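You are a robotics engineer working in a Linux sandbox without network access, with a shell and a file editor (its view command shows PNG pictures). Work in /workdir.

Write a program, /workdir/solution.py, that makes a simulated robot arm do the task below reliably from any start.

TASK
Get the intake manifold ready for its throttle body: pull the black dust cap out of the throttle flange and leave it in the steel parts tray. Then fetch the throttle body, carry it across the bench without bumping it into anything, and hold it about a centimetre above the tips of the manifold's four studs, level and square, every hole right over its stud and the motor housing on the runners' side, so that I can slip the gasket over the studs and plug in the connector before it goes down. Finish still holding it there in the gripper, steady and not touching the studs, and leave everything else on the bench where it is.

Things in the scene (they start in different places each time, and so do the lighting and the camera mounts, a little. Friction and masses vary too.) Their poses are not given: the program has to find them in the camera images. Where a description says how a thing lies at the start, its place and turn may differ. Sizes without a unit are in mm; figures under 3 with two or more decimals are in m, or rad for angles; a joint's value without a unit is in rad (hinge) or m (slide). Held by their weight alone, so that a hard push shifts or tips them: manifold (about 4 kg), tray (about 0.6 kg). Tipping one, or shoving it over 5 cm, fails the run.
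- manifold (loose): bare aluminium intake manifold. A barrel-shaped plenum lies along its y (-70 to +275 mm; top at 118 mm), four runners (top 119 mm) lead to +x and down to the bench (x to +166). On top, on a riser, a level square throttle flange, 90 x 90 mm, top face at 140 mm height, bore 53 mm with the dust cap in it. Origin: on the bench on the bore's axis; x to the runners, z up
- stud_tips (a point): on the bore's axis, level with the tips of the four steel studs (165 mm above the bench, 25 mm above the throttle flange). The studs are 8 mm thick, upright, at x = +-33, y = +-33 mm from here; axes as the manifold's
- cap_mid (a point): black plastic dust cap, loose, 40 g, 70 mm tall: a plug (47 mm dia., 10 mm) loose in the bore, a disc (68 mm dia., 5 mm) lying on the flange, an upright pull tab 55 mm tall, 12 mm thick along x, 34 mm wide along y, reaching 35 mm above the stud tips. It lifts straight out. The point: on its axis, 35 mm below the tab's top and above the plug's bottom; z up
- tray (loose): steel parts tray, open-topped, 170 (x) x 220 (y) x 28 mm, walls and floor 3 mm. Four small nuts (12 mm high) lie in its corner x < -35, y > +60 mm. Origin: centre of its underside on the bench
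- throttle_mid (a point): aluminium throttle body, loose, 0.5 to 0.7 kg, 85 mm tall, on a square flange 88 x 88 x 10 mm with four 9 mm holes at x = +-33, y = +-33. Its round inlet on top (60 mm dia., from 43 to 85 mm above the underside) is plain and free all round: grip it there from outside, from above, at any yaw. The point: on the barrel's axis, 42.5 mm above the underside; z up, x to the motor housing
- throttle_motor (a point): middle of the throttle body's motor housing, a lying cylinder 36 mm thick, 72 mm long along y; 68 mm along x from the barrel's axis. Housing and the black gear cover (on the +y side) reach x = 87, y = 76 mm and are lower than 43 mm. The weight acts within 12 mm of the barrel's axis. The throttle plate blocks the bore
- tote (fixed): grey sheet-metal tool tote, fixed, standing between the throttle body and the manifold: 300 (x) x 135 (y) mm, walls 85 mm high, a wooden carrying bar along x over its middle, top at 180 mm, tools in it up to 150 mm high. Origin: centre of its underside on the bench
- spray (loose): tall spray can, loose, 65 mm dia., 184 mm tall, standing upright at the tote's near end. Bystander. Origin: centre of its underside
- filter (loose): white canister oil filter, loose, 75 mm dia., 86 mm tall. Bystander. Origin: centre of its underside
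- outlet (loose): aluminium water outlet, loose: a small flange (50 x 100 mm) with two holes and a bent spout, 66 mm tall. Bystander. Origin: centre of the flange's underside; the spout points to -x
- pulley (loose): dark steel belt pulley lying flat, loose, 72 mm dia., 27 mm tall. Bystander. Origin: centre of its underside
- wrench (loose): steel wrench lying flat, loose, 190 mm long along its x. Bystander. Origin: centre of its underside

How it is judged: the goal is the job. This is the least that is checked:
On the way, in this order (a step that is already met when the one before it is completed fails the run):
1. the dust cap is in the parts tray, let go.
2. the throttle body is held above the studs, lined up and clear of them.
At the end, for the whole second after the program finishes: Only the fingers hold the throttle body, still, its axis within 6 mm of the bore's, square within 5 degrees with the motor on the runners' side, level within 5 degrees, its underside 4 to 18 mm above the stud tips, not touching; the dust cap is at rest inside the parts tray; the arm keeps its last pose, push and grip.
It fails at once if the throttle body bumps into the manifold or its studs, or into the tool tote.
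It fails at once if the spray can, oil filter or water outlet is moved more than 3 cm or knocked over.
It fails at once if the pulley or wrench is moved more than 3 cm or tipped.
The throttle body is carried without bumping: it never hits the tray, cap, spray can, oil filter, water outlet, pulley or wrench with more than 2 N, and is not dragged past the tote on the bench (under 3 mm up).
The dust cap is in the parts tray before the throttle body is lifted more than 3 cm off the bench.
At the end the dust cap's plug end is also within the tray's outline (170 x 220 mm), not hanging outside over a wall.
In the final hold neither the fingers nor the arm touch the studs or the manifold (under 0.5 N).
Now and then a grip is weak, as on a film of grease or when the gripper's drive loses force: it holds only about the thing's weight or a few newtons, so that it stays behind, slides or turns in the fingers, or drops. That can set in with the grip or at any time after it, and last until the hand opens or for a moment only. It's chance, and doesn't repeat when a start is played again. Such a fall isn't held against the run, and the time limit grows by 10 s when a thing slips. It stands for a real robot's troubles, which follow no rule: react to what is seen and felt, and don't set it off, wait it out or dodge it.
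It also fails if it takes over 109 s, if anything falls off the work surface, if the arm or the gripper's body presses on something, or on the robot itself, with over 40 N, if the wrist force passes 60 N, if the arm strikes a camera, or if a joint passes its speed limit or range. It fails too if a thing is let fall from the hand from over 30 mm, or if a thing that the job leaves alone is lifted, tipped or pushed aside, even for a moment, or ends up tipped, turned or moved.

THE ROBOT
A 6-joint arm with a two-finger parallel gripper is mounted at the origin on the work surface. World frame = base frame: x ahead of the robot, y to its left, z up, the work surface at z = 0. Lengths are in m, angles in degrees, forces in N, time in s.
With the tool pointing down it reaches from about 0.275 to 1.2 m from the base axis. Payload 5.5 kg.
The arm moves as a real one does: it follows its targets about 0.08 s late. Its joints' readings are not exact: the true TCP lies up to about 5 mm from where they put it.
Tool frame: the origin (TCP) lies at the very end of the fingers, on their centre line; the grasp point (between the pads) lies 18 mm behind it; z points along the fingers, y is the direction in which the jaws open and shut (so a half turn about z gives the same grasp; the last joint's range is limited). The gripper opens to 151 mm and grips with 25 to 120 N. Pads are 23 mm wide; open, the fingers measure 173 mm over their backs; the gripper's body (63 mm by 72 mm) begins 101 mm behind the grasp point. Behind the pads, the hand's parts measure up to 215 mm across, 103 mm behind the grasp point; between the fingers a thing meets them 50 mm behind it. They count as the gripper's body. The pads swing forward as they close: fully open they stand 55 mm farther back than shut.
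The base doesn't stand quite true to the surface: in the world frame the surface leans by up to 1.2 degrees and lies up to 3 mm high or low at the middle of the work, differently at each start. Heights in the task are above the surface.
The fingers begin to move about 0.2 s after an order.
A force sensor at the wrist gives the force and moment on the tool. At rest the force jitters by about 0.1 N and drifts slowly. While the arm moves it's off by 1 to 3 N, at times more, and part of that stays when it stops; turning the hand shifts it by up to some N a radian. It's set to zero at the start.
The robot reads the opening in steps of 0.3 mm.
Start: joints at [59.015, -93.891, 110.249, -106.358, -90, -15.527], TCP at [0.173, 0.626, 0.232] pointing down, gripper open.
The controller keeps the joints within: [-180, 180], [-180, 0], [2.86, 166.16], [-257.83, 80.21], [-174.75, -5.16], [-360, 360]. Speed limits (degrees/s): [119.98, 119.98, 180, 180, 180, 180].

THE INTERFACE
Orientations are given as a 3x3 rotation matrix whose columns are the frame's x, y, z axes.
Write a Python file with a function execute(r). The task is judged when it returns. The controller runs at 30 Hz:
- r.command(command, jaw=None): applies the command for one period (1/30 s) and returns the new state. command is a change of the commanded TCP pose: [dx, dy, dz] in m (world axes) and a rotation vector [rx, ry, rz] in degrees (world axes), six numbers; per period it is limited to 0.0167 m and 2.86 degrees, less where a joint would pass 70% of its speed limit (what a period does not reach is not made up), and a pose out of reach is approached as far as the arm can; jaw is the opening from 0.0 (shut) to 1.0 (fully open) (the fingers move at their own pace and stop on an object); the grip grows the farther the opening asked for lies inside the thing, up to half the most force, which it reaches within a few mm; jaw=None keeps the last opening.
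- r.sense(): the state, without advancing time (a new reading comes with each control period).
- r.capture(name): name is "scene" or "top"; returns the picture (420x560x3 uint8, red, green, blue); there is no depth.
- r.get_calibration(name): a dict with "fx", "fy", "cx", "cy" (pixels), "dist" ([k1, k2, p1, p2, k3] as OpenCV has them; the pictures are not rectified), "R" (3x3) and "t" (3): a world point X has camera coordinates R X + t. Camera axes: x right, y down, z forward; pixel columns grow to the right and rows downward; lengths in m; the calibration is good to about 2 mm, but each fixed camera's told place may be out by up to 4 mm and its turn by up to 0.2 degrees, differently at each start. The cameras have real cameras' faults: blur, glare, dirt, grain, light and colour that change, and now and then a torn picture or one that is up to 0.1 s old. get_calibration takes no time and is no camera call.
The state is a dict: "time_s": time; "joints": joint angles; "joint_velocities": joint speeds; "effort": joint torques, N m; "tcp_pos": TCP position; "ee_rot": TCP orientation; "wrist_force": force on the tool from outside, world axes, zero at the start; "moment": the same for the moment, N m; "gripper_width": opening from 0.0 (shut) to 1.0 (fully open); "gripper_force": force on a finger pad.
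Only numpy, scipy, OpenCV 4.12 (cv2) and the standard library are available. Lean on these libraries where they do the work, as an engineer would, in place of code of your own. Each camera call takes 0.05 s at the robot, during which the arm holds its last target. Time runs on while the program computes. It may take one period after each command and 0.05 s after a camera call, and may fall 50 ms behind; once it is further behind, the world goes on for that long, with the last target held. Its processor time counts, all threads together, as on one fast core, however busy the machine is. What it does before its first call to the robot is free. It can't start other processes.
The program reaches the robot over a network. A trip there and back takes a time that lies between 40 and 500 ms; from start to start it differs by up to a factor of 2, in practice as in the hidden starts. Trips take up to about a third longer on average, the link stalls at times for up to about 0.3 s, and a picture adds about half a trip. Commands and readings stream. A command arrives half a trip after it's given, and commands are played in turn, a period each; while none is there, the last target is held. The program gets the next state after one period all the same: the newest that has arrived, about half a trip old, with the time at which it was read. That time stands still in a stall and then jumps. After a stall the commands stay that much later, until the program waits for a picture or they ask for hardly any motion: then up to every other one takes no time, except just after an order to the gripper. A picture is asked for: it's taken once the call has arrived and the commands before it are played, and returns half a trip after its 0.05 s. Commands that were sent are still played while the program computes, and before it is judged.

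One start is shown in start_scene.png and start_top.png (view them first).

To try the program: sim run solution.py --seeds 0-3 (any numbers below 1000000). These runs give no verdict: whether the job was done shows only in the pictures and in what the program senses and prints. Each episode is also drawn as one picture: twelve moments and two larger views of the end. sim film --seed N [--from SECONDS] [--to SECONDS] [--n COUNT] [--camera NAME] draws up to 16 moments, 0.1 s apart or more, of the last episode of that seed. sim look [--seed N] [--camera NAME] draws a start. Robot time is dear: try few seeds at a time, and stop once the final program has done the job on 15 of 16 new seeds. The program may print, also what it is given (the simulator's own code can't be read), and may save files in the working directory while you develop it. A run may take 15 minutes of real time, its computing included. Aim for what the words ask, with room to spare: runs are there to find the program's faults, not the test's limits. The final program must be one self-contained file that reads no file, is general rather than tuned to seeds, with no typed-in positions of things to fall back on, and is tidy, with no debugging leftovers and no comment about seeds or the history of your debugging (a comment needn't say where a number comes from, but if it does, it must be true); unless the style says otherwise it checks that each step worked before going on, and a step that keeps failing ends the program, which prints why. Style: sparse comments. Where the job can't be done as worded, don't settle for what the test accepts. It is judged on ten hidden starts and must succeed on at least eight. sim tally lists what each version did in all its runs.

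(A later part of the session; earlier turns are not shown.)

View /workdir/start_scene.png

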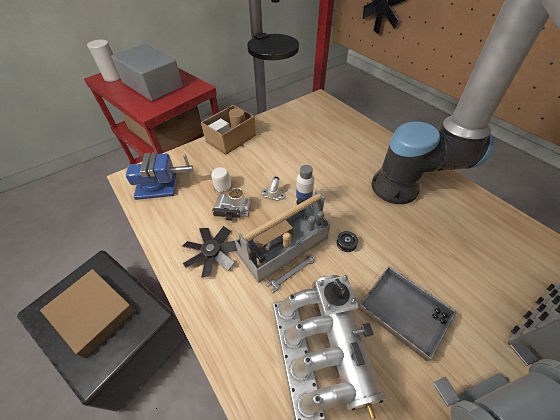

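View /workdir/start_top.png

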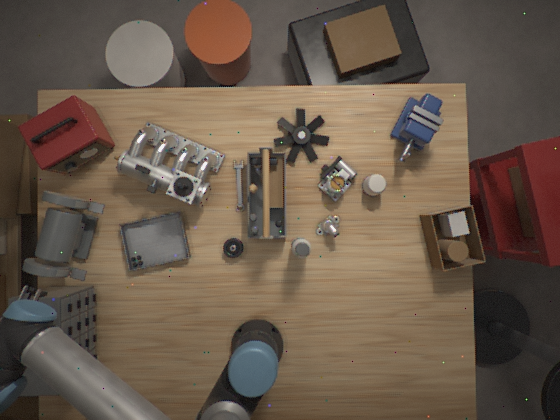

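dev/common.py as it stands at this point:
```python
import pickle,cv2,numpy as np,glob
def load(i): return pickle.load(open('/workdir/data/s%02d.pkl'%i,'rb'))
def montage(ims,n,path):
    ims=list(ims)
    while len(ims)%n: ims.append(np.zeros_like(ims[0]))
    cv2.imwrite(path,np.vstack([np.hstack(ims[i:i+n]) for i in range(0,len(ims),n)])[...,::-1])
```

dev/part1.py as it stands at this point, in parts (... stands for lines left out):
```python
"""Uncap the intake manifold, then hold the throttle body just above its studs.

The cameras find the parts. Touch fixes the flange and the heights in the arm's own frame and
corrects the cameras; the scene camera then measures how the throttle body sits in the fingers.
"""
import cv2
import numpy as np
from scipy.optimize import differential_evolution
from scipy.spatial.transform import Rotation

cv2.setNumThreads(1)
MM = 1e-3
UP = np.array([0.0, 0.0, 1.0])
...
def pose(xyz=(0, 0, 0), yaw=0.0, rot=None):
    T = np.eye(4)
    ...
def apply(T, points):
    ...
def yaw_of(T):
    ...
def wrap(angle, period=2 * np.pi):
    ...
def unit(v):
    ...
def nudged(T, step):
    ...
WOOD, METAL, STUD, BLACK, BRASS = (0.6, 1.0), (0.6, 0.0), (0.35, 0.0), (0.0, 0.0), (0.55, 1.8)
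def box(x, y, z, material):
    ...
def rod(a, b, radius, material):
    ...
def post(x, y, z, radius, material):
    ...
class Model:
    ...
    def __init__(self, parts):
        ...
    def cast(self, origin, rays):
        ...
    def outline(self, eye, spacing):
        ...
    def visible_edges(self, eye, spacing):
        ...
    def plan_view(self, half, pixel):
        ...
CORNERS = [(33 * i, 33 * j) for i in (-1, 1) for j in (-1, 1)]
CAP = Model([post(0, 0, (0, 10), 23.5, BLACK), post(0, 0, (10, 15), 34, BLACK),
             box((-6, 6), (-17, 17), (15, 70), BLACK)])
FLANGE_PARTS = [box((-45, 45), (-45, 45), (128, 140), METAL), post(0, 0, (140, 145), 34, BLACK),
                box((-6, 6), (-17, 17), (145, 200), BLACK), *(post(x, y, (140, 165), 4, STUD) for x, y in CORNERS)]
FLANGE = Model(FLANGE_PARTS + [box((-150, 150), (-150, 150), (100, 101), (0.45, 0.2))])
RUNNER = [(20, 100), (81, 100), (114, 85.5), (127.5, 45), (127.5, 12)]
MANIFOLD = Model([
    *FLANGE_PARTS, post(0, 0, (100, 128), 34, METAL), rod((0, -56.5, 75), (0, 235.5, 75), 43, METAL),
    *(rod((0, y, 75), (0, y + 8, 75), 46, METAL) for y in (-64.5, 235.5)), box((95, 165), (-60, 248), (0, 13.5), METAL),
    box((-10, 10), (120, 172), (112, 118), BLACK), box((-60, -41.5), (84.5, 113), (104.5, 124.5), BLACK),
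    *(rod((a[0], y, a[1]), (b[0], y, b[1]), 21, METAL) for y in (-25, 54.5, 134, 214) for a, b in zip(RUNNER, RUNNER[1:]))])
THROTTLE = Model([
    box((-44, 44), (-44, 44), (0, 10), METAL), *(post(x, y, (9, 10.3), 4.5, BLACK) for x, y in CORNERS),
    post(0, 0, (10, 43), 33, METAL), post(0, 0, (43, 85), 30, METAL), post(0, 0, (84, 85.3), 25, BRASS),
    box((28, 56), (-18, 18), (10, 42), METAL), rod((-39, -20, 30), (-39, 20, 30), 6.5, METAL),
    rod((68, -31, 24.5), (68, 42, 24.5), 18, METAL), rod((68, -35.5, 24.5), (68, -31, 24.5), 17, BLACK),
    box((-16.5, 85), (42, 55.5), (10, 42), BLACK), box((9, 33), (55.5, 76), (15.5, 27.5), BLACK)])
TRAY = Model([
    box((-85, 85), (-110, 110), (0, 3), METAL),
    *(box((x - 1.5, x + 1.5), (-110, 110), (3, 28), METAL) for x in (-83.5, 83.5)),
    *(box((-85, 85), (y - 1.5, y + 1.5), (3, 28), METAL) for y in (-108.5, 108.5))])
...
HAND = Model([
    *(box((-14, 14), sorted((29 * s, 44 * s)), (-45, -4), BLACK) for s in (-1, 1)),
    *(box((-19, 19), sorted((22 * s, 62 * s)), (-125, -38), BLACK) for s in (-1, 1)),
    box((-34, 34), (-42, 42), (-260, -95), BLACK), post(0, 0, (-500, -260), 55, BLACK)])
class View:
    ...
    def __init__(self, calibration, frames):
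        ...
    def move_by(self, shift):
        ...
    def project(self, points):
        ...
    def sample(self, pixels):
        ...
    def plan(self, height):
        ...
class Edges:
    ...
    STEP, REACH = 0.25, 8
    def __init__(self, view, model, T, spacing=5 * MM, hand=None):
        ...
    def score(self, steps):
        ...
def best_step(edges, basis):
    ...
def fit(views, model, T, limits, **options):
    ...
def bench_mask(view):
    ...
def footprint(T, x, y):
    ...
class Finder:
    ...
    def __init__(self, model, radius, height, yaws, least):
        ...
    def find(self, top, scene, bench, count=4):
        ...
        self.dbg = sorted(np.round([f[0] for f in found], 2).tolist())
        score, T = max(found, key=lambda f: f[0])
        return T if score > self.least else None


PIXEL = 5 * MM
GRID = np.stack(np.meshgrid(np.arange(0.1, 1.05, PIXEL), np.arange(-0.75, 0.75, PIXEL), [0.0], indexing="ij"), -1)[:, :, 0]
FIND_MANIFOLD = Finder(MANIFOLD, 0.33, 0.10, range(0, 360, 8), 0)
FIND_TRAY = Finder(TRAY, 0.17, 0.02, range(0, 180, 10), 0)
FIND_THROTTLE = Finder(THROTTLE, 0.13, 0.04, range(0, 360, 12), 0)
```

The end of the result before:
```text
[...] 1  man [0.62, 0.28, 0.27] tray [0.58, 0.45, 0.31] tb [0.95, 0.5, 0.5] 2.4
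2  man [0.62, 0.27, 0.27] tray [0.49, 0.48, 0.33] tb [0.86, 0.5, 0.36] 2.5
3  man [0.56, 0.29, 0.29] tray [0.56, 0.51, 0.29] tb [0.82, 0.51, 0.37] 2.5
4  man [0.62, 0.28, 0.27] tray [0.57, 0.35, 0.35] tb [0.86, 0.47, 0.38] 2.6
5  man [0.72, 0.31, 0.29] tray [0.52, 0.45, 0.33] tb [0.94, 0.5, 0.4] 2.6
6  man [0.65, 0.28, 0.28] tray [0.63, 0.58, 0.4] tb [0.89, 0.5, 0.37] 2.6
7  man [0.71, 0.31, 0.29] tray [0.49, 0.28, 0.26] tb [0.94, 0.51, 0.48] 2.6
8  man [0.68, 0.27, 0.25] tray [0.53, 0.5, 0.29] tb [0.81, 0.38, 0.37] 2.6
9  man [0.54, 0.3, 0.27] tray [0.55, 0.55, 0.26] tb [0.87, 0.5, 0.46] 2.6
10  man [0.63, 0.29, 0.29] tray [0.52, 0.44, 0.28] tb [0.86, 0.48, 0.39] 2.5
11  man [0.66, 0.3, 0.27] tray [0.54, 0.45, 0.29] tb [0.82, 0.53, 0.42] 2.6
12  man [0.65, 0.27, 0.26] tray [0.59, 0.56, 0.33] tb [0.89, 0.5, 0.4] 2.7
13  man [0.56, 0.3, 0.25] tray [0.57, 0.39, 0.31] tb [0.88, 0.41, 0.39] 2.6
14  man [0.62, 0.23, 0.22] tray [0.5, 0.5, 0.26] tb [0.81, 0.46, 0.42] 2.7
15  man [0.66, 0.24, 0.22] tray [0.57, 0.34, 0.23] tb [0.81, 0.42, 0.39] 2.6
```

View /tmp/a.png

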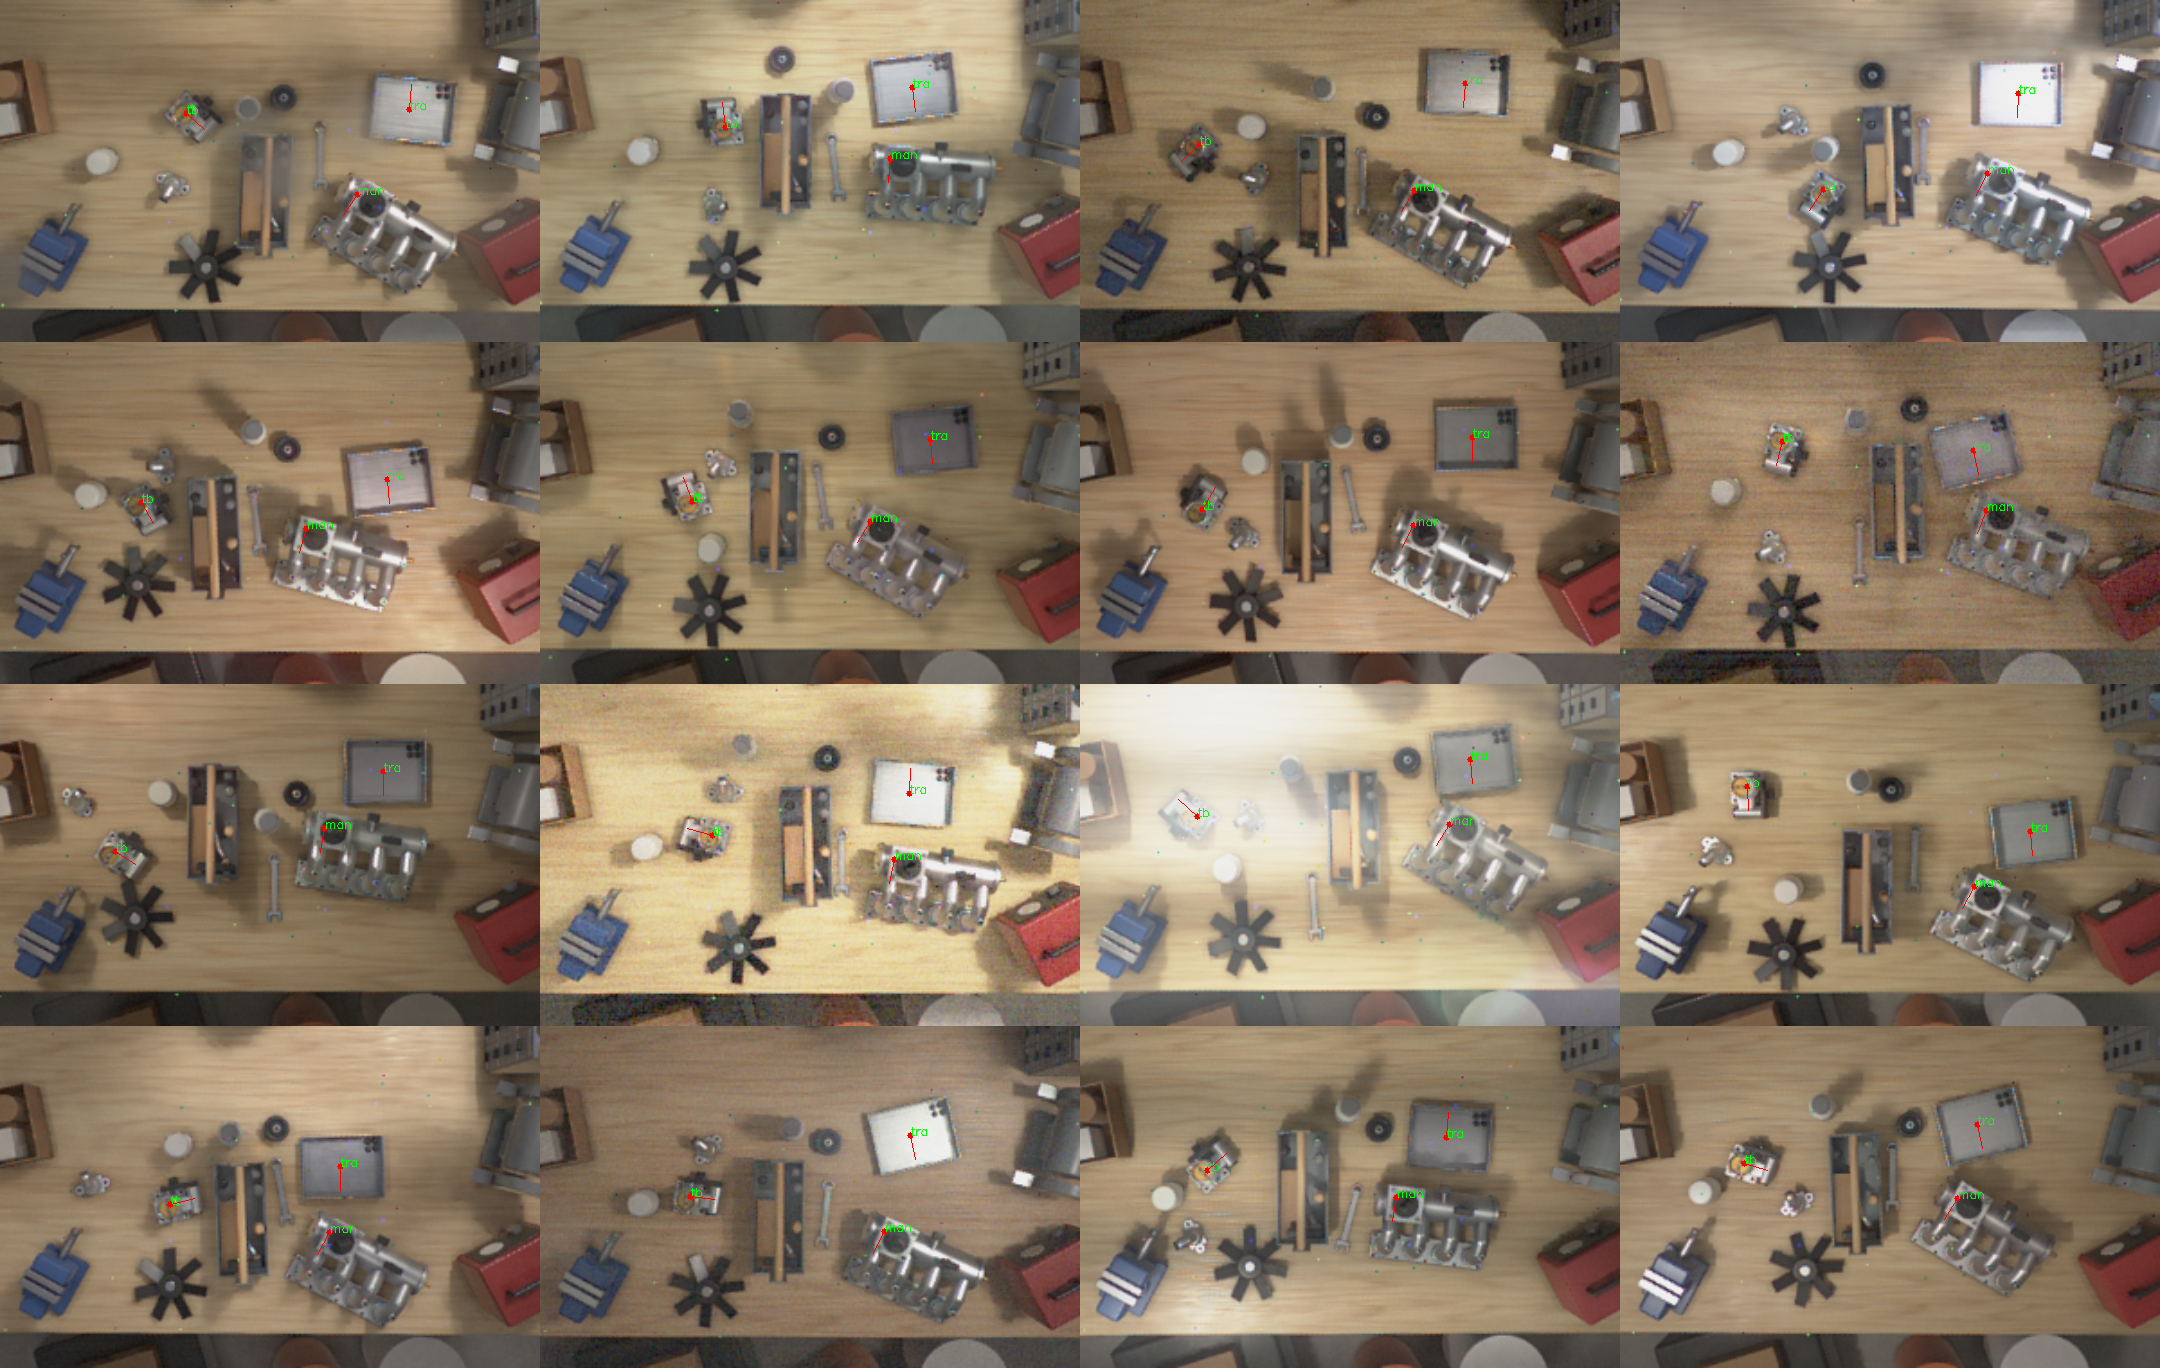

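```bash
cd /workdir; sed -i 's/range(0, 360, 8), 0)/range(0, 360, 8), 0.4)/; s/range(0, 180, 10), 0)/range(0, 180, 10), 0.38)/; s/range(0, 360, 12), 0)/range(0, 360, 12), 0.62)/' dev/part1.py
cat > dev/part2.py <<'E'


# ---------------------------------------------------------------- arm

RATE = 30
OPENING = 151 * MM
FINGER_LINK = 80 * MM
SHUT_HALF_SIZE = (10.7 * MM, 12.5 * MM)  # of the shut fingertips, along and across the jaws


class Failure(Exception):
    """A step went wrong in a way that ends the job."""


class Slip(Exception):
    """The thing in the hand is no longer held as it was."""


def pointing_down(yaw):
    c, s = np.cos(yaw), np.sin(yaw)
    return np.array([[c, s, 0], [s, -c, 0], [0, 0, -1.0]])


def tip_setback(opening):
    """How far the fingertips stand behind the TCP at an opening."""
    return FINGER_LINK - np.sqrt(FINGER_LINK ** 2 - (opening / 2) ** 2)


class Arm:
    """Keeps the commanded pose as position, unwrapped yaw and a small tilt."""

    def __init__(self, robot):
        self.robot, self.state = robot, robot.sense()
        self.position, self.rotation = np.array(self.state["tcp_pos"]), np.array(self.state["ee_rot"])
        self.yaw, self.tilt = yaw_of(self.rotation), np.zeros(3)
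        self.recent = deque([self.state], maxlen=5)
        self.watch = None

    @property
    def width(self):
        return self.state["gripper_width"] * OPENING

    @property
    def tool(self):
        return pose(self.state["tcp_pos"], rot=self.state["ee_rot"])

    def felt(self, key="wrist_force"):
        return np.mean([state[key] for state in self.recent], axis=0)

    def step(self, position=None, opening=None):
        position = self.position if position is None else position
        rotation = Rotation.from_rotvec(self.tilt).as_matrix() @ pointing_down(self.yaw)
        turn = Rotation.from_matrix(rotation @ self.rotation.T).as_rotvec(degrees=True)
        jaw = None if opening is None else opening / OPENING
        self.state = self.robot.command(np.r_[position - self.position, turn], jaw)
        self.position, self.rotation = position, rotation
        self.recent.append(self.state)
        if self.watch:
            self.watch()

    def wait(self, seconds):
        for _ in range(round(seconds * RATE)):
            self.step()

    def settle(self):
        calm = 0
        for _ in range(3 * RATE):
            self.step()
            there = np.linalg.norm(self.state["tcp_pos"] - self.position) < 0.5 * MM
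            calm = calm + 1 if there and abs(self.state["joint_velocities"]).max() < 0.6 else 0
            if calm == self.recent.maxlen:
                return
        raise Failure("the arm did not reach its target")

    def move(self, position, yaw=None, tilt=(0, 0, 0), speed=0.4, accel=1.2, opening=None):
        """A smooth straight move; it backs out and fails if it runs into something."""
        start, start_yaw, start_tilt, force = self.position, self.yaw, self.tilt, self.felt()
        shift, lean = position - start, tilt - start_tilt
        turn = 0.0 if yaw is None else yaw - start_yaw
        length, angle = np.linalg.norm(shift), abs(turn) + np.linalg.norm(lean)
        seconds = max(np.pi / 2 * length / speed, np.sqrt(5 * length / accel), 1.15 * angle, np.sqrt(angle))
        for u in 0.5 - 0.5 * np.cos(np.linspace(0, np.pi, int(seconds * RATE) + 2)[1:]):
            self.yaw, self.tilt = start_yaw + u * turn, start_tilt + u * lean
            self.step(start + u * shift, opening)
            if -(self.state["wrist_force"] - force) @ unit(shift) > 18:
                self.step(self.position - 15 * MM * unit(shift))
                raise Failure("the hand ran into something")

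    def move_tool(self, tool, **options):
        yaw = self.yaw + wrap(yaw_of(tool) - self.yaw)
        if abs(yaw) > np.radians(310):
            yaw -= np.copysign(2 * np.pi, yaw)
        tilt = Rotation.from_matrix(tool[:3, :3] @ pointing_down(yaw).T).as_rotvec()
        self.move(tool[:3, 3], yaw, tilt, **options)

    def rise_to(self, height, **options):
        if height > self.position[2]:
            self.move(np.r_[self.position[:2], height], tilt=self.tilt, **options)

    def touch(self, direction, reach, lead=1.4 * MM):
        """Creep until contact and back off; returns where it touched, or None.

        The target never runs more than `lead` ahead of the newest reading, which bounds the
        contact force whatever the network delay.
        """
        self.settle()
        start, force, moment = self.position, self.felt(), self.felt("moment")
        sideways = abs(direction[2]) < 0.5
        while (self.position - start) @ direction < reach:
            push = -(self.state["wrist_force"] - force) @ direction
            twist = np.cross(UP, direction) @ (self.state["moment"] - moment)
            if push > 2.5 or (sideways and twist > 0.35):
                contact = np.array(self.state["tcp_pos"])
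                self.step(contact - 1.5 * MM * direction)
                return contact
            ahead = (self.position - self.state["tcp_pos"]) @ direction
            self.step(self.position + direction * np.clip(lead - ahead, 0, lead / 7))
        return None

    def open_to(self, opening):
        for _ in range(3 * RATE):
            self.step(opening=opening)
            if abs(self.width - opening) < 1.5 * MM:
                return
        raise Failure("the fingers did not reach their opening")

    def grip(self, size):
        """Close gently on a thing of this size; tells whether it is there and firmly held."""
        for opening in np.arange(self.width, size - 9 * MM, -1.5 * MM):
            self.step(opening=max(opening, 0.0))
        for _ in range(RATE):
            self.step()
            if min(state["gripper_force"] for state in self.recent) > 30:
                return abs(self.width - size) < 4 * MM
        return False


# ---------------------------------------------------------------- the job

TRAVEL = 0.29  # height of the empty fingertips when crossing the bench
CARRY = 0.225  # height of the throttle body's underside when crossing the bench
STUD_TIPS, HOLD_GAP, LOOK_GAP = 165 * MM, 11.5 * MM, 35 * MM
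INLET, INLET_TOP = 60 * MM, 85 * MM
INLET_GRIP = 48 * MM - tip_setback(INLET)  # TCP above the throttle body's underside
TAB, CAP_TOP, CAP_GRIP = 12 * MM, 70 * MM, 38 * MM
TRIES = 4


def at(T, x, y, z):
    return apply(T, np.array([x, y, z]) * MM)


class Job:
    def __init__(self, robot):
        self.robot, self.arm = robot, Arm(robot)
        self.home = self.arm.position, self.arm.yaw
        self.shift = {"top": np.zeros(3), "scene": np.zeros(3)}

    def look(self, name, frames=3):
        view = View(self.robot.get_calibration(name), [self.robot.capture(name) for _ in range(frames)])
        view.move_by(self.shift[name])
        return view

    def survey(self):
        for _ in range(TRIES):
            self.first = views = self.look("top"), self.look("scene")
            self.bench = bench_mask(views[0])
            self.manifold = FIND_MANIFOLD.find(*views, self.bench)
            if self.manifold is None:
                continue
            self.bench &= ~footprint(self.manifold, (-60, 180), (-80, 280))
            self.tray, self.throttle = FIND_TRAY.find(*views, self.bench), FIND_THROTTLE.find(*views, self.bench)
            if self.tray is not None and self.throttle is not None:
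                return
        raise Failure("could not find the manifold, the tray and the throttle body")

    def flange_as_seen(self):
        """The manifold's origin according to each camera, at the height believed so far."""
        return np.array([fit([view], FLANGE, self.manifold, (0.012, 0.012, 0, 0, 0, 0), spacing=3 * MM)[0][:3, 3]
                         for view in self.first])

    def feel_flange(self):
        """Touch the cap's tab and two sides of the flange, then correct the cameras to agree."""
        arm = self.arm
        from_side = fit(self.first[1:], MANIFOLD, self.manifold, (0.016, 0.016, 0, 0, 0, 0.06))[0]
        yaw = yaw_of(self.manifold) + wrap(yaw_of(from_side) - yaw_of(self.manifold)) / 2
        self.manifold = M = pose((self.manifold + from_side)[:3, 3] / 2, yaw)
        arm.rise_to(TRAVEL + 0.03, opening=0.0)
        arm.move(at(M, 0, 0, 260), self.tab_yaw(M))
        arm.move(at(M, 0, 0, 215))
        contact = arm.touch(-UP, 30 * MM)
        if contact is None:
            raise Failure("did not feel the dust cap's tab")
        M[2, 3] = contact[2] - 200 * MM
        arm.rise_to(at(M, 0, 0, 210)[2])
        seen = self.flange_as_seen()
        M[:3, 3] = np.average(seen, axis=0, weights=(1, 2))
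        approaches = [[(68, 0, 210), (68, 0, 134)], [(68, 0, 134), (68, 70, 134), (0, 70, 134)]]
        for axis, path in enumerate(approaches):
            for point in path:
                arm.move(at(M, *point), speed=0.15)
            outward = M[:3, axis]
            contact = arm.touch(-outward, 26 * MM)
            if contact is None:
                raise Failure("did not feel the side of the throttle flange")
            M[:3, 3] += outward * ((contact - M[:3, 3]) @ outward - 45 * MM - SHUT_HALF_SIZE[axis])
        arm.move(at(M, 0, 66, 134))
        for name, view, origin in zip(self.shift, self.first, seen):
            self.shift[name] = M[:3, 3] - origin
            view.move_by(self.shift[name])
        self.tray[:3, 3] += self.shift["top"] + M[2, 3] * UP
        self.throttle[:3, 3] += self.shift["top"] + M[2, 3] * UP
        print("DBG flange", M[:3, 3].round(4), np.degrees(yaw).round(1), [(s / MM).round(1) for s in self.shift.values()], arm.state["time_s"])

    def tab_yaw(self, T):
        """The hand's yaw that puts the jaws along a frame's x axis."""
        return self.home[1] + wrap(yaw_of(T) + np.pi / 2 - self.home[1], np.pi)

    def hold_width(self, size):
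        def watch():
            if self.arm.width < size - 5 * MM:
                raise Slip("it left the fingers")
        return watch

    def move_cap(self):
        arm = self.arm
        cap = self.manifold @ pose(130 * MM * UP)
        arm.rise_to(at(cap, 0, 0, 82)[2])
        arm.move(at(cap, 0, 0, 82), self.tab_yaw(cap), opening=32 * MM)
        arm.open_to(32 * MM)
        arm.move(at(cap, 0, 0, 0) + CAP_GRIP * UP, speed=0.1)
        print("DBG capgrip", arm.grip(TAB), arm.width, arm.state["gripper_force"], arm.felt().round(1))
        arm.watch = self.hold_width(TAB)
        height = self.manifold[2, 3] + 0.2 + CAP_GRIP
        arm.rise_to(height, speed=0.15)
        floor = at(self.tray, 0, 0, 3)
        arm.move(np.r_[floor[:2], height])
        arm.move(floor + (CAP_GRIP + 26 * MM) * UP, speed=0.25)
        contact = arm.touch(-UP, 40 * MM, lead=2.2 * MM)
        print("DBG tray", (contact - floor)[2] - CAP_GRIP, arm.state["time_s"])
        arm.watch = None
        arm.open_to(36 * MM)
        arm.rise_to(TRAVEL)

    def free_yaw(self, top, T):
        """The hand's yaw at which the fingers come down over the barest bench."""
        yellow = top.plan(0.06)[..., 1]
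        offset = (GRID - T[:3, 3])[..., :2]
        distance = np.linalg.norm(offset, axis=-1)
        wood = np.percentile(yellow[distance < 0.2], 70)
        near = (distance < 0.14) & ~footprint(T, (-56, 97), (-56, 70))
        clutter = np.clip(1.6 - 2 * yellow[near] / wood, 0, 1) * (0.14 - distance[near])
        yaws = np.radians(np.arange(-60, 120, 5))
        off_line = offset[near] @ [np.cos(yaws), np.sin(yaws)]
        return yaws[np.argmin(clutter @ np.exp(-(off_line / 0.04) ** 2))]

    def pick_throttle(self, views):
        """Feel the inlet's top, grip it and lift; returns the body's pose in the tool frame."""
        arm = self.arm
        T = fit(views, THROTTLE, self.throttle, (0.008, 0.008, 0.016, 0, 0, 0.05))[0]
        rim = 38 * MM
        arm.move(np.r_[T[:2, 3], TRAVEL], self.free_yaw(views[0], T), opening=rim)
        arm.settle(); self.look("top", 1); self.look("scene", 1)
        arm.move(at(T, 0, 0, 96), speed=0.3)
        contact = arm.touch(-UP, 30 * MM)
        if contact is None:
            raise Failure("did not feel the throttle body's inlet")
        z0 = T[2, 3]
        T[2, 3] = contact[2] + tip_setback(rim) - INLET_TOP
        each = [fit([v], THROTTLE, T, (0.008, 0.008, 0, 0, 0, 0.05))[0] for v in views]
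        self.throttle = T = pose(np.average([e[:3, 3] for e in each], axis=0, weights=(2, 1)), yaw_of(T))
        print("DBG tb", T[:3, 3].round(4), "dz", round((T[2, 3] - z0) / MM, 1), [((e - T)[:2, 3] / MM).round(1) for e in each], "yaw", np.degrees([arm.yaw, yaw_of(T)]).round(1), arm.state["time_s"])
        arm.move(at(T, 0, 0, 90))
        arm.open_to(INLET + 26 * MM)
        arm.move(T[:3, 3] + INLET_GRIP * UP, speed=0.08)
        arm.settle()
        empty = arm.felt()
        print("DBG grip", arm.grip(INLET), arm.width, arm.state["gripper_force"], (arm.felt() - empty).round(1))
        held = np.linalg.inv(arm.tool) @ T
        held[1, 3] = 0.0
        arm.watch = self.hold_width(INLET)
        arm.rise_to(arm.position[2] + 15 * MM, speed=0.05)
        arm.settle()
        print("DBG weight", (arm.felt() - empty).round(1), arm.felt("moment").round(3))
        return held

    def place_for(self, held, gap, turn=0.0):
        """The tool pose that holds the throttle body over the studs."""
        return self.manifold @ pose((STUD_TIPS + gap) * UP, turn) @ np.linalg.inv(held)

    def glance(self):
        self.arm.settle()
        return self.look("scene"), self.arm.tool

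    def in_hand(self, glances, held, across, slide, twist, tip):
        """Refit the body's pose in the tool frame. Flat pads leave it these four freedoms."""
        for scale in (1.0, 0.35):
            x, jaws, z = held[:3, :3]
            pivot = apply(np.linalg.inv(held), -(18 * MM + tip_setback(INLET)) * UP)
            moves = np.array([np.r_[x, 0, 0, 0], np.r_[z, 0, 0, 0], np.r_[0, 0, 0, UP], np.r_[np.cross(pivot, jaws), jaws]])
            limits = scale * np.array([across, slide, twist, tip])
            edges = [Edges(view, THROTTLE, tool @ held, 3 * MM, hand=tool) for view, tool in glances]
            step, score = best_step(edges, (moves.T * limits)[:, limits > 0])
            held = nudged(held, step)
        return held, score

    def present(self, held):
        arm = self.arm
        first = held
        def show(tag, h, s):
            print("DBG", tag, ((h - first)[:3, 3] / MM).round(1), Rotation.from_matrix(h[:3, :3] @ first[:3, :3].T).as_rotvec(degrees=True).round(1), round(s, 3), arm.felt("moment").round(3), arm.state["time_s"])
        arm.rise_to(CARRY + INLET_GRIP, speed=0.2)
        turn = np.copysign(np.radians(70), wrap(yaw_of(self.throttle) - yaw_of(self.manifold)))
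        arm.move_tool(self.place_for(held, CARRY - STUD_TIPS, turn), speed=0.35)
        glances = [self.glance()]
        arm.move_tool(self.place_for(held, LOOK_GAP))
        glances.append(self.glance())
        show("free", *self.in_hand(glances, held, 0.012, 0.015, 0.15, 0.2))
        held, score = self.in_hand(glances, held, 0.012, 0, 0.15, 0)
        show("firm", held, score)
        arm.move_tool(self.place_for(held, HOLD_GAP), speed=0.05)
        last = self.glance()
        show("last", *self.in_hand([last], held, 0, 0.015, 0.1, 0.2))
        self.dump = dict(glances=glances + [last], held=held, first=first, M=self.manifold)

    def run(self):
        self.survey()
        self.feel_flange()
        self.move_cap()
        self.present(self.pick_throttle(self.first))


def execute(r):
    try:
        Job(r).run()
    except (Failure, Slip) as reason:
        print("Stopped:", reason)
E
sed -i 's/^import cv2$/from collections import deque\n\nimport cv2/' dev/part1.py
cat > dev/logwrap.py <<'E'


import pickle,time as _t
class Proxy:
    def __init__(s,r): s.r=r;s.log=[];s.pics=[];s.jaw=None
    def command(s,c,jaw=None):
        if jaw is not None:s.jaw=jaw
        st=s.r.command(c,jaw);s.log.append(dict(st,jaw=s.jaw));return st
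    def sense(s):return s.r.sense()
    def get_calibration(s,n):return s.r.get_calibration(n)
    def capture(s,n):
        im=s.r.capture(n);s.pics.append((n,im,s.r.sense()));return im
def execute(r):
    p=Proxy(r);j=Job(p);name='data/r_%d.pkl'%(_t.time()*1000%1e9)
    try: j.run()
    except (Failure,Slip) as e:
        print('Stopped:',repr(e))
        if isinstance(e,Slip):
            j.arm.watch=None;j.arm.rise_to(TRAVEL+.03);j.arm.move(np.r_[j.home[0][:2],TRAVEL+.03],j.home[1]);j.look('top',1);j.look('scene',1)
    finally:
        d=getattr(j,'dump',None)
        if d: d['glances']=[(vars(v),t) for v,t in d['glances']]
        pickle.dump(dict(log=p.log,pics=p.pics,cal={n:r.get_calibration(n) for n in('top','scene')},dump=d,shift=j.shift,M=j.manifold,tray=j.tray,tb=j.throttle),open(name,'wb'));print(name)
E
cat dev/part1.py dev/part2.py dev/logwrap.py > dev/e1.py; sim run dev/e1.py --seeds 0-3
```

```text
seed 0: ran (45.88 s, 2.51 s of it while the program computed)
  peaks (forces smoothed over 0.04 s; joint_speed as a share of its limit): {'wrist_N': 57.56, 'joint_speed': 0.49}
  printed:
    DBG flange [0.6335 0.2373 0.0036] -31.2 [array([-7.7, -5. ,  0. ]), array([ 1.8, -0.7,  0. ])] 20.425
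    DBG capgrip True 0.009595709549071617 59.649955485147075 [-0.2 -0.1  4.4]
    DBG tray 0.002314950286005292 30.7167
    DBG tb [ 0.4069 -0.2384 -0.0015] dz -3.6 [array([0.6, 0.6]), array([-1.2, -1.2])] yaw [85.  47.8] 40.625
    DBG grip True 0.05861163129973475 61.35898221284151 [-0.9  3.1 12.9]
    Stopped: Failure('the hand ran into something')
    data/r_215430029.pkl
seed 1: ran (53.06 s, 2.52 s of it while the program computed)
  peaks (forces smoothed over 0.04 s; joint_speed as a share of its limit): {'wrist_N': 59.61, 'joint_speed': 0.46}
  printed:
    DBG flange [ 0.5441  0.2148 -0.0038] -4.2 [array([ 2.4, -7.3,  0. ]), array([-2.9, -1.6,  0. ])] 26.325
    DBG capgrip True 0.009595709549071617 59.80506832245737 [-0.5 -0.   6.9]
    DBG tray 0.0040235296702649595 36.525
    DBG tb [ 0.4577 -0.2434 -0.0013] dz -2.2 [array([-0.4,  0.7]), array([ 0.8, -1.4])] yaw [ 110.  -173.6] 47.5083
    DBG grip True 0.05861163129973475 60.77210624789586 [-1.3  4.7 15.8]
    Stopped: Failure('the hand ran into something')
    data/r_215430028.pkl
seed 2: ran (49.13 s, 2.42 s of it while the program computed)
  peaks (forces smoothed over 0.04 s; joint_speed as a share of its limit): {'wrist_N': 26.06, 'joint_speed': 0.46}
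  printed:
    DBG flange [0.6209 0.1748 0.0009] -28.7 [array([-8.2, -3.1,  0. ]), array([-0.2, -6. ,  0. ])] 22.2667
    DBG capgrip True 0.009595709549071617 59.699397683143616 [-0.4 -0.6  4.9]
    DBG tray 0.0015204388101477326 32.0917
    DBG tb [ 0.494  -0.421  -0.0075] dz 7.6 [array([-1.3, -2.1]), array([2.5, 4.2])] yaw [-10.  -45.5] 40.725
    DBG grip True 0.05861163129973475 61.420845463871956 [-1.5  2.2 10.6]
    Stopped: Failure('the arm did not reach its target')
    data/r_215430039.pkl
seed 3: ran (57.81 s, 2.47 s of it while the program computed)
  peaks (forces smoothed over 0.04 s; joint_speed as a share of its limit): {'wrist_N': 28.07, 'joint_speed': 0.37}
  printed:
    DBG flange [ 0.6137  0.1014 -0.0016] -14.9 [array([-3.4, -0.3,  0. ]), array([-2.1, -2.3,  0. ])] 26.975
    DBG capgrip True 0.009595709549071617 60.005065435543656 [-1.6  0.2  6.1]
    DBG tray -0.0005569776450332423 38.2417
    DBG tb [ 0.5425 -0.3588 -0.0054] dz 1.3 [array([-0. , -0.5]), array([0.1, 1. ])] yaw [115.   30.3] 49.1083
    DBG grip True 0.05861163129973475 61.699393317103386 [-3.8  1.1  9.6]
    Stopped: Failure('the arm did not reach its target')
    data/r_215430000.pkl
seed 0 drawn, picture: /workdir/pics/film_21_0.png
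seed 1 drawn, picture: /workdir/pics/film_21_1.png
seed 2 drawn, picture: /workdir/pics/film_21_2.png
seed 3 drawn, picture: /workdir/pics/film_21_3.png
4 run
```

```bash
cd /workdir; cat > dev/lg.py <<'E'
import sys; sys.path.insert(0,'/workdir/dev')
from common import *
np.set_printoptions(precision=2,suppress=True,linewidth=200)
d=pickle.load(open(sys.argv[1],'rb'));t0,t1,k=float(sys.argv[2]),float(sys.argv[3]),int(sys.argv[4])
for l in [l for l in d['log'] if t0<=l['time_s']<=t1][::k]:
    print('%.2f'%l['time_s'],(l['tcp_pos']*1e3).round(1),'F',l['wrist_force'].round(1),'M',l['moment'],'w %.1f %.0f ask %.1f'%(l['gripper_width']*151,l['gripper_force'],(l['jaw'] or 0)*151),'jv %.1f'%abs(l['joint_velocities']).max())
E
python3 dev/lg.py data/r_215430029.pkl 42 47 3; echo;  python3 dev/lg.py data/r_215430039.pkl 43.5 50 4
```

View /workdir/pics/film_21_0.png

```text
42.02 [ 406.9 -238.5   74.8] F [-0.2  0.2  0. ] M [ 0.04  0.04 -0.  ] w 86.1 0 ask 86.0 jv 9.8
42.12 [ 406.9 -238.5   67.4] F [-0.1 -0.1  0.3] M [ 0.04  0.03 -0.  ] w 86.1 0 ask 86.0 jv 10.9
42.22 [ 406.9 -238.4   60.3] F [0.5 0.7 0.4] M [0.04 0.03 0.  ] w 86.1 0 ask 86.0 jv 11.0
42.33 [ 406.8 -238.4   52.5] F [-0.  -0.2  0.1] M [0.03 0.03 0.  ] w 86.1 0 ask 86.0 jv 9.8
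42.42 [ 406.8 -238.4   46.6] F [-0.2  0.2 -0.2] M [ 0.04  0.03 -0.  ] w 86.1 0 ask 86.0 jv 7.5
42.52 [ 406.8 -238.3   42.8] F [-0.3  0.1 -0. ] M [ 0.03  0.04 -0.  ] w 86.1 0 ask 86.0 jv 4.5
42.62 [ 406.8 -238.3   40.8] F [-0.3  0.  -0.1] M [ 0.03  0.03 -0.  ] w 86.1 0 ask 86.0 jv 1.0
42.73 [ 406.8 -238.4   40.6] F [-0.3  0.3  0.2] M [ 0.04  0.03 -0.  ] w 86.1 0 ask 86.0 jv 0.2
42.83 [ 406.9 -238.4   40.7] F [0.1 0.2 0.2] M [0.04 0.03 0.  ] w 86.1 0 ask 86.1 jv 0.1
42.92 [ 406.9 -238.4   40.7] F [-0.3  0.2  0.1] M [ 0.03  0.03 -0.01] w 86.1 0 ask 81.6 jv 0.1
43.02 [ 406.9 -238.4   40.7] F [-0.1  0.1  0.2] M [ 0.04  0.03 -0.01] w 86.1 0 ask 77.1 jv 0.1
43.12 [ 406.9 -238.4   40.7] F [-0.1  0.4  0.1] M [0.04 0.03 0.01] w 86.1 0 ask 72.6 jv 0.1
43.23 [ 406.9 -238.4   40.7] F [-0.1  0.2  0.2] M [ 0.04  0.03 -0.  ] w 83.8 0 ask 68.1 jv 0.1
43.33 [ 406.9 -238.4   40.7] F [-0.1  0.2 -0.1] M [0.03 0.02 0.  ] w 79.1 0 ask 63.6 jv 0.1
43.42 [ 406.9 -238.4   40.7] F [-0.1  0.3 -0. ] M [ 0.03  0.02 -0.  ] w 74.7 0 ask 59.1 jv 0.1
43.52 [ 406.9 -238.4   40.7] F [-0.3  0.2  0.2] M [ 0.03  0.02 -0.  ] w 70.3 0 ask 54.6 jv 0.1
43.62 [ 406.9 -238.4   40.7] F [-0.3  0.4  0.1] M [ 0.03  0.02 -0.  ] w 65.6 0 ask 51.6 jv 0.1
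43.73 [ 407.1 -238.5   40.8] F [1.9 0.7 2.2] M [ 0.1  -0.62 -0.  ] w 61.2 1 ask 51.6 jv 0.3
43.83 [ 407.3 -238.9   41.3] F [-0.5  2.2 11.5] M [ 0.88  0.84 -0.01] w 58.6 61 ask 51.6 jv 0.8
43.88 [ 407.3 -238.9   41.3] F [-0.3  2.6 11.8] M [ 1.08  0.55 -0.02] w 58.6 61 ask 51.6 jv 0.1
44.02 [ 407.3 -238.9   41.3] F [-0.1  2.8 11.6] M [ 1.05  0.56 -0.01] w 58.6 61 ask 51.6 jv 0.1
44.12 [ 407.3 -238.9   41.3] F [-0.3  2.6 11.6] M [ 1.06  0.55 -0.02] w 58.6 61 ask 51.6 jv 0.1
44.23 [ 407.3 -238.9   41.3] F [0.8 1.5 8.9] M [ 0.62  0.18 -0.02] w 58.4 62 ask 51.6 jv 0.3
44.33 [ 406.8 -238.3   41.7] F [-0.8  0.4 -7.7] M [-0.01  0.18  0.  ] w 58.4 65 ask 51.6 jv 4.1

43.52 [ 494.  -421.    34.7] F [-0.5 -0.2 -0.1] M [ 0.03  0.02 -0.01] w 80.4 0 ask 63.6 jv 0.1
43.66 [ 494.  -421.    34.7] F [-0.7 -0.3  0.2] M [ 0.03  0.02 -0.01] w 74.2 0 ask 57.6 jv 0.1
43.78 [ 494.  -421.    34.7] F [-0.4 -0.3 -0.1] M [ 0.03  0.02 -0.01] w 68.5 0 ask 51.6 jv 0.1
43.92 [ 494.1 -420.9   34.7] F [-0.1  0.8  0.1] M [ 0.25 -0.08 -0.01] w 62.5 0 ask 51.6 jv 0.1
44.04 [ 494.3 -421.3   35.2] F [-2.9  2.9 11.7] M [2.28 0.57 0.14] w 58.6 61 ask 51.6 jv 0.5
44.19 [ 494.3 -421.3   35.2] F [-2.2  1.8 10.5] M [1.65 0.5  0.11] w 58.6 61 ask 51.6 jv 0.1
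44.33 [ 494.3 -421.3   35.2] F [-2.1  2.  10.2] M [1.65 0.5  0.11] w 58.6 61 ask 51.6 jv 0.1
44.45 [ 494.2 -421.1   35.5] F [-0.2 -0.7 -5.8] M [-0.07 -0.06 -0.01] w 58.4 64 ask 51.6 jv 2.3
44.59 [ 493.6 -420.4   39.2] F [-0.3  0.3 -6.2] M [ 0.1   0.08 -0.  ] w 58.4 64 ask 51.6 jv 5.0
44.73 [ 493.7 -420.5   45.2] F [-0.5  0.1 -5.7] M [ 0.09  0.06 -0.01] w 58.4 64 ask 51.6 jv 4.7
44.86 [ 493.8 -420.6   48.8] F [-0.6 -0.  -5.4] M [ 0.08  0.06 -0.  ] w 58.4 64 ask 51.6 jv 1.2
44.99 [ 493.7 -420.6   49.2] F [-0.5 -0.1 -6. ] M [ 0.09  0.08 -0.01] w 58.4 64 ask 51.6 jv 0.1
45.12 [ 493.7 -420.5   49.1] F [-0.5 -0.  -5.9] M [ 0.08  0.08 -0.  ] w 58.4 64 ask 51.6 jv 0.1
45.25 [ 493.7 -420.5   49.1] F [-0.7  0.1 -5.9] M [ 0.08  0.07 -0.  ] w 58.4 64 ask 51.6 jv 0.2
45.39 [ 493.7 -420.5   49.1] F [-0.5  0.1 -6. ] M [0.08 0.07 0.  ] w 58.4 64 ask 51.6 jv 0.1
45.52 [ 493.7 -420.5   49.1] F [-0.5 -0.1 -5.9] M [ 0.09  0.07 -0.  ] w 58.4 64 ask 51.6 jv 0.1
45.66 [ 493.7 -420.5   49.1] F [-0.5  0.  -5.9] M [ 0.09  0.07 -0.  ] w 58.4 64 ask 51.6 jv 0.1
45.79 [ 493.7 -420.5   49.1] F [-0.4  0.  -5.9] M [ 0.09  0.06 -0.01] w 58.4 64 ask 51.6 jv 0.1
45.92 [ 493.7 -420.5   49.1] F [-0.5 -0.  -6.1] M [ 0.09  0.07 -0.01] w 58.4 64 ask 51.6 jv 0.1
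46.06 [ 493.7 -420.5   49.1] F [-0.5  0.1 -6.1] M [ 0.09  0.07 -0.  ] w 58.4 64 ask 51.6 jv 0.1
46.19 [ 493.7 -420.5   49.1] F [-0.5 -0.1 -6. ] M [ 0.09  0.07 -0.  ] w 58.4 64 ask 51.6 jv 0.1
46.32 [ 493.7 -420.5   49.1] F [-0.5 -0.  -6. ] M [ 0.09  0.07 -0.  ] w 58.4 64 ask 51.6 jv 0.1
46.46 [ 493.7 -420.5   49.1] F [-0.6 -0.1 -5.9] M [ 0.09  0.06 -0.01] w 58.4 64 ask 51.6 jv 0.1
46.58 [ 493.7 -420.5   49.1] F [-0.6  0.  -5.9] M [ 0.09  0.07 -0.  ] w 58.4 64 ask 51.6 jv 0.0
46.72 [ 493.7 -420.5   49.1] F [-0.6 -0.1 -6.1] M [ 0.08  0.07 -0.  ] w 58.4 64 ask 51.6 jv 0.1
46.86 [ 493.7 -420.5   49.1] F [-0.4 -0.1 -5.9] M [ 0.09  0.07 -0.01] w 58.4 64 ask 51.6 jv 0.1
46.99 [ 493.7 -420.5   49.1] F [-0.6  0.  -6. ] M [ 0.08  0.07 -0.  ] w 58.4 64 ask 51.6 jv 0.1
47.12 [ 493.7 -420.5   49.1] F [-0.6  0.1 -5.9] M [ 0.09  0.07 -0.01] w 58.4 64 ask 51.6 jv 0.1
47.25 [ 493.7 -420.5   49.1] F [-0.6  0.1 -5.9] M [ 0.09  0.07 -0.  ] w 58.4 64 ask 51.6 jv 0.1
47.38 [ 493.7 -420.5   49.1] F [-0.5  0.  -5.8] M [ 0.09  0.06 -0.  ] w 58.4 64 ask 51.6 jv 0.1
47.52 [ 493.7 -420.5   49.1] F [-0.6  0.  -6. ] M [ 0.09  0.07 -0.01] w 58.4 64 ask 51.6 jv 0.1
47.66 [ 493.7 -420.5   49.1] F [-0.5 -0.  -6.2] M [ 0.08  0.07 -0.01] w 58.4 64 ask 51.6 jv 0.1
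```

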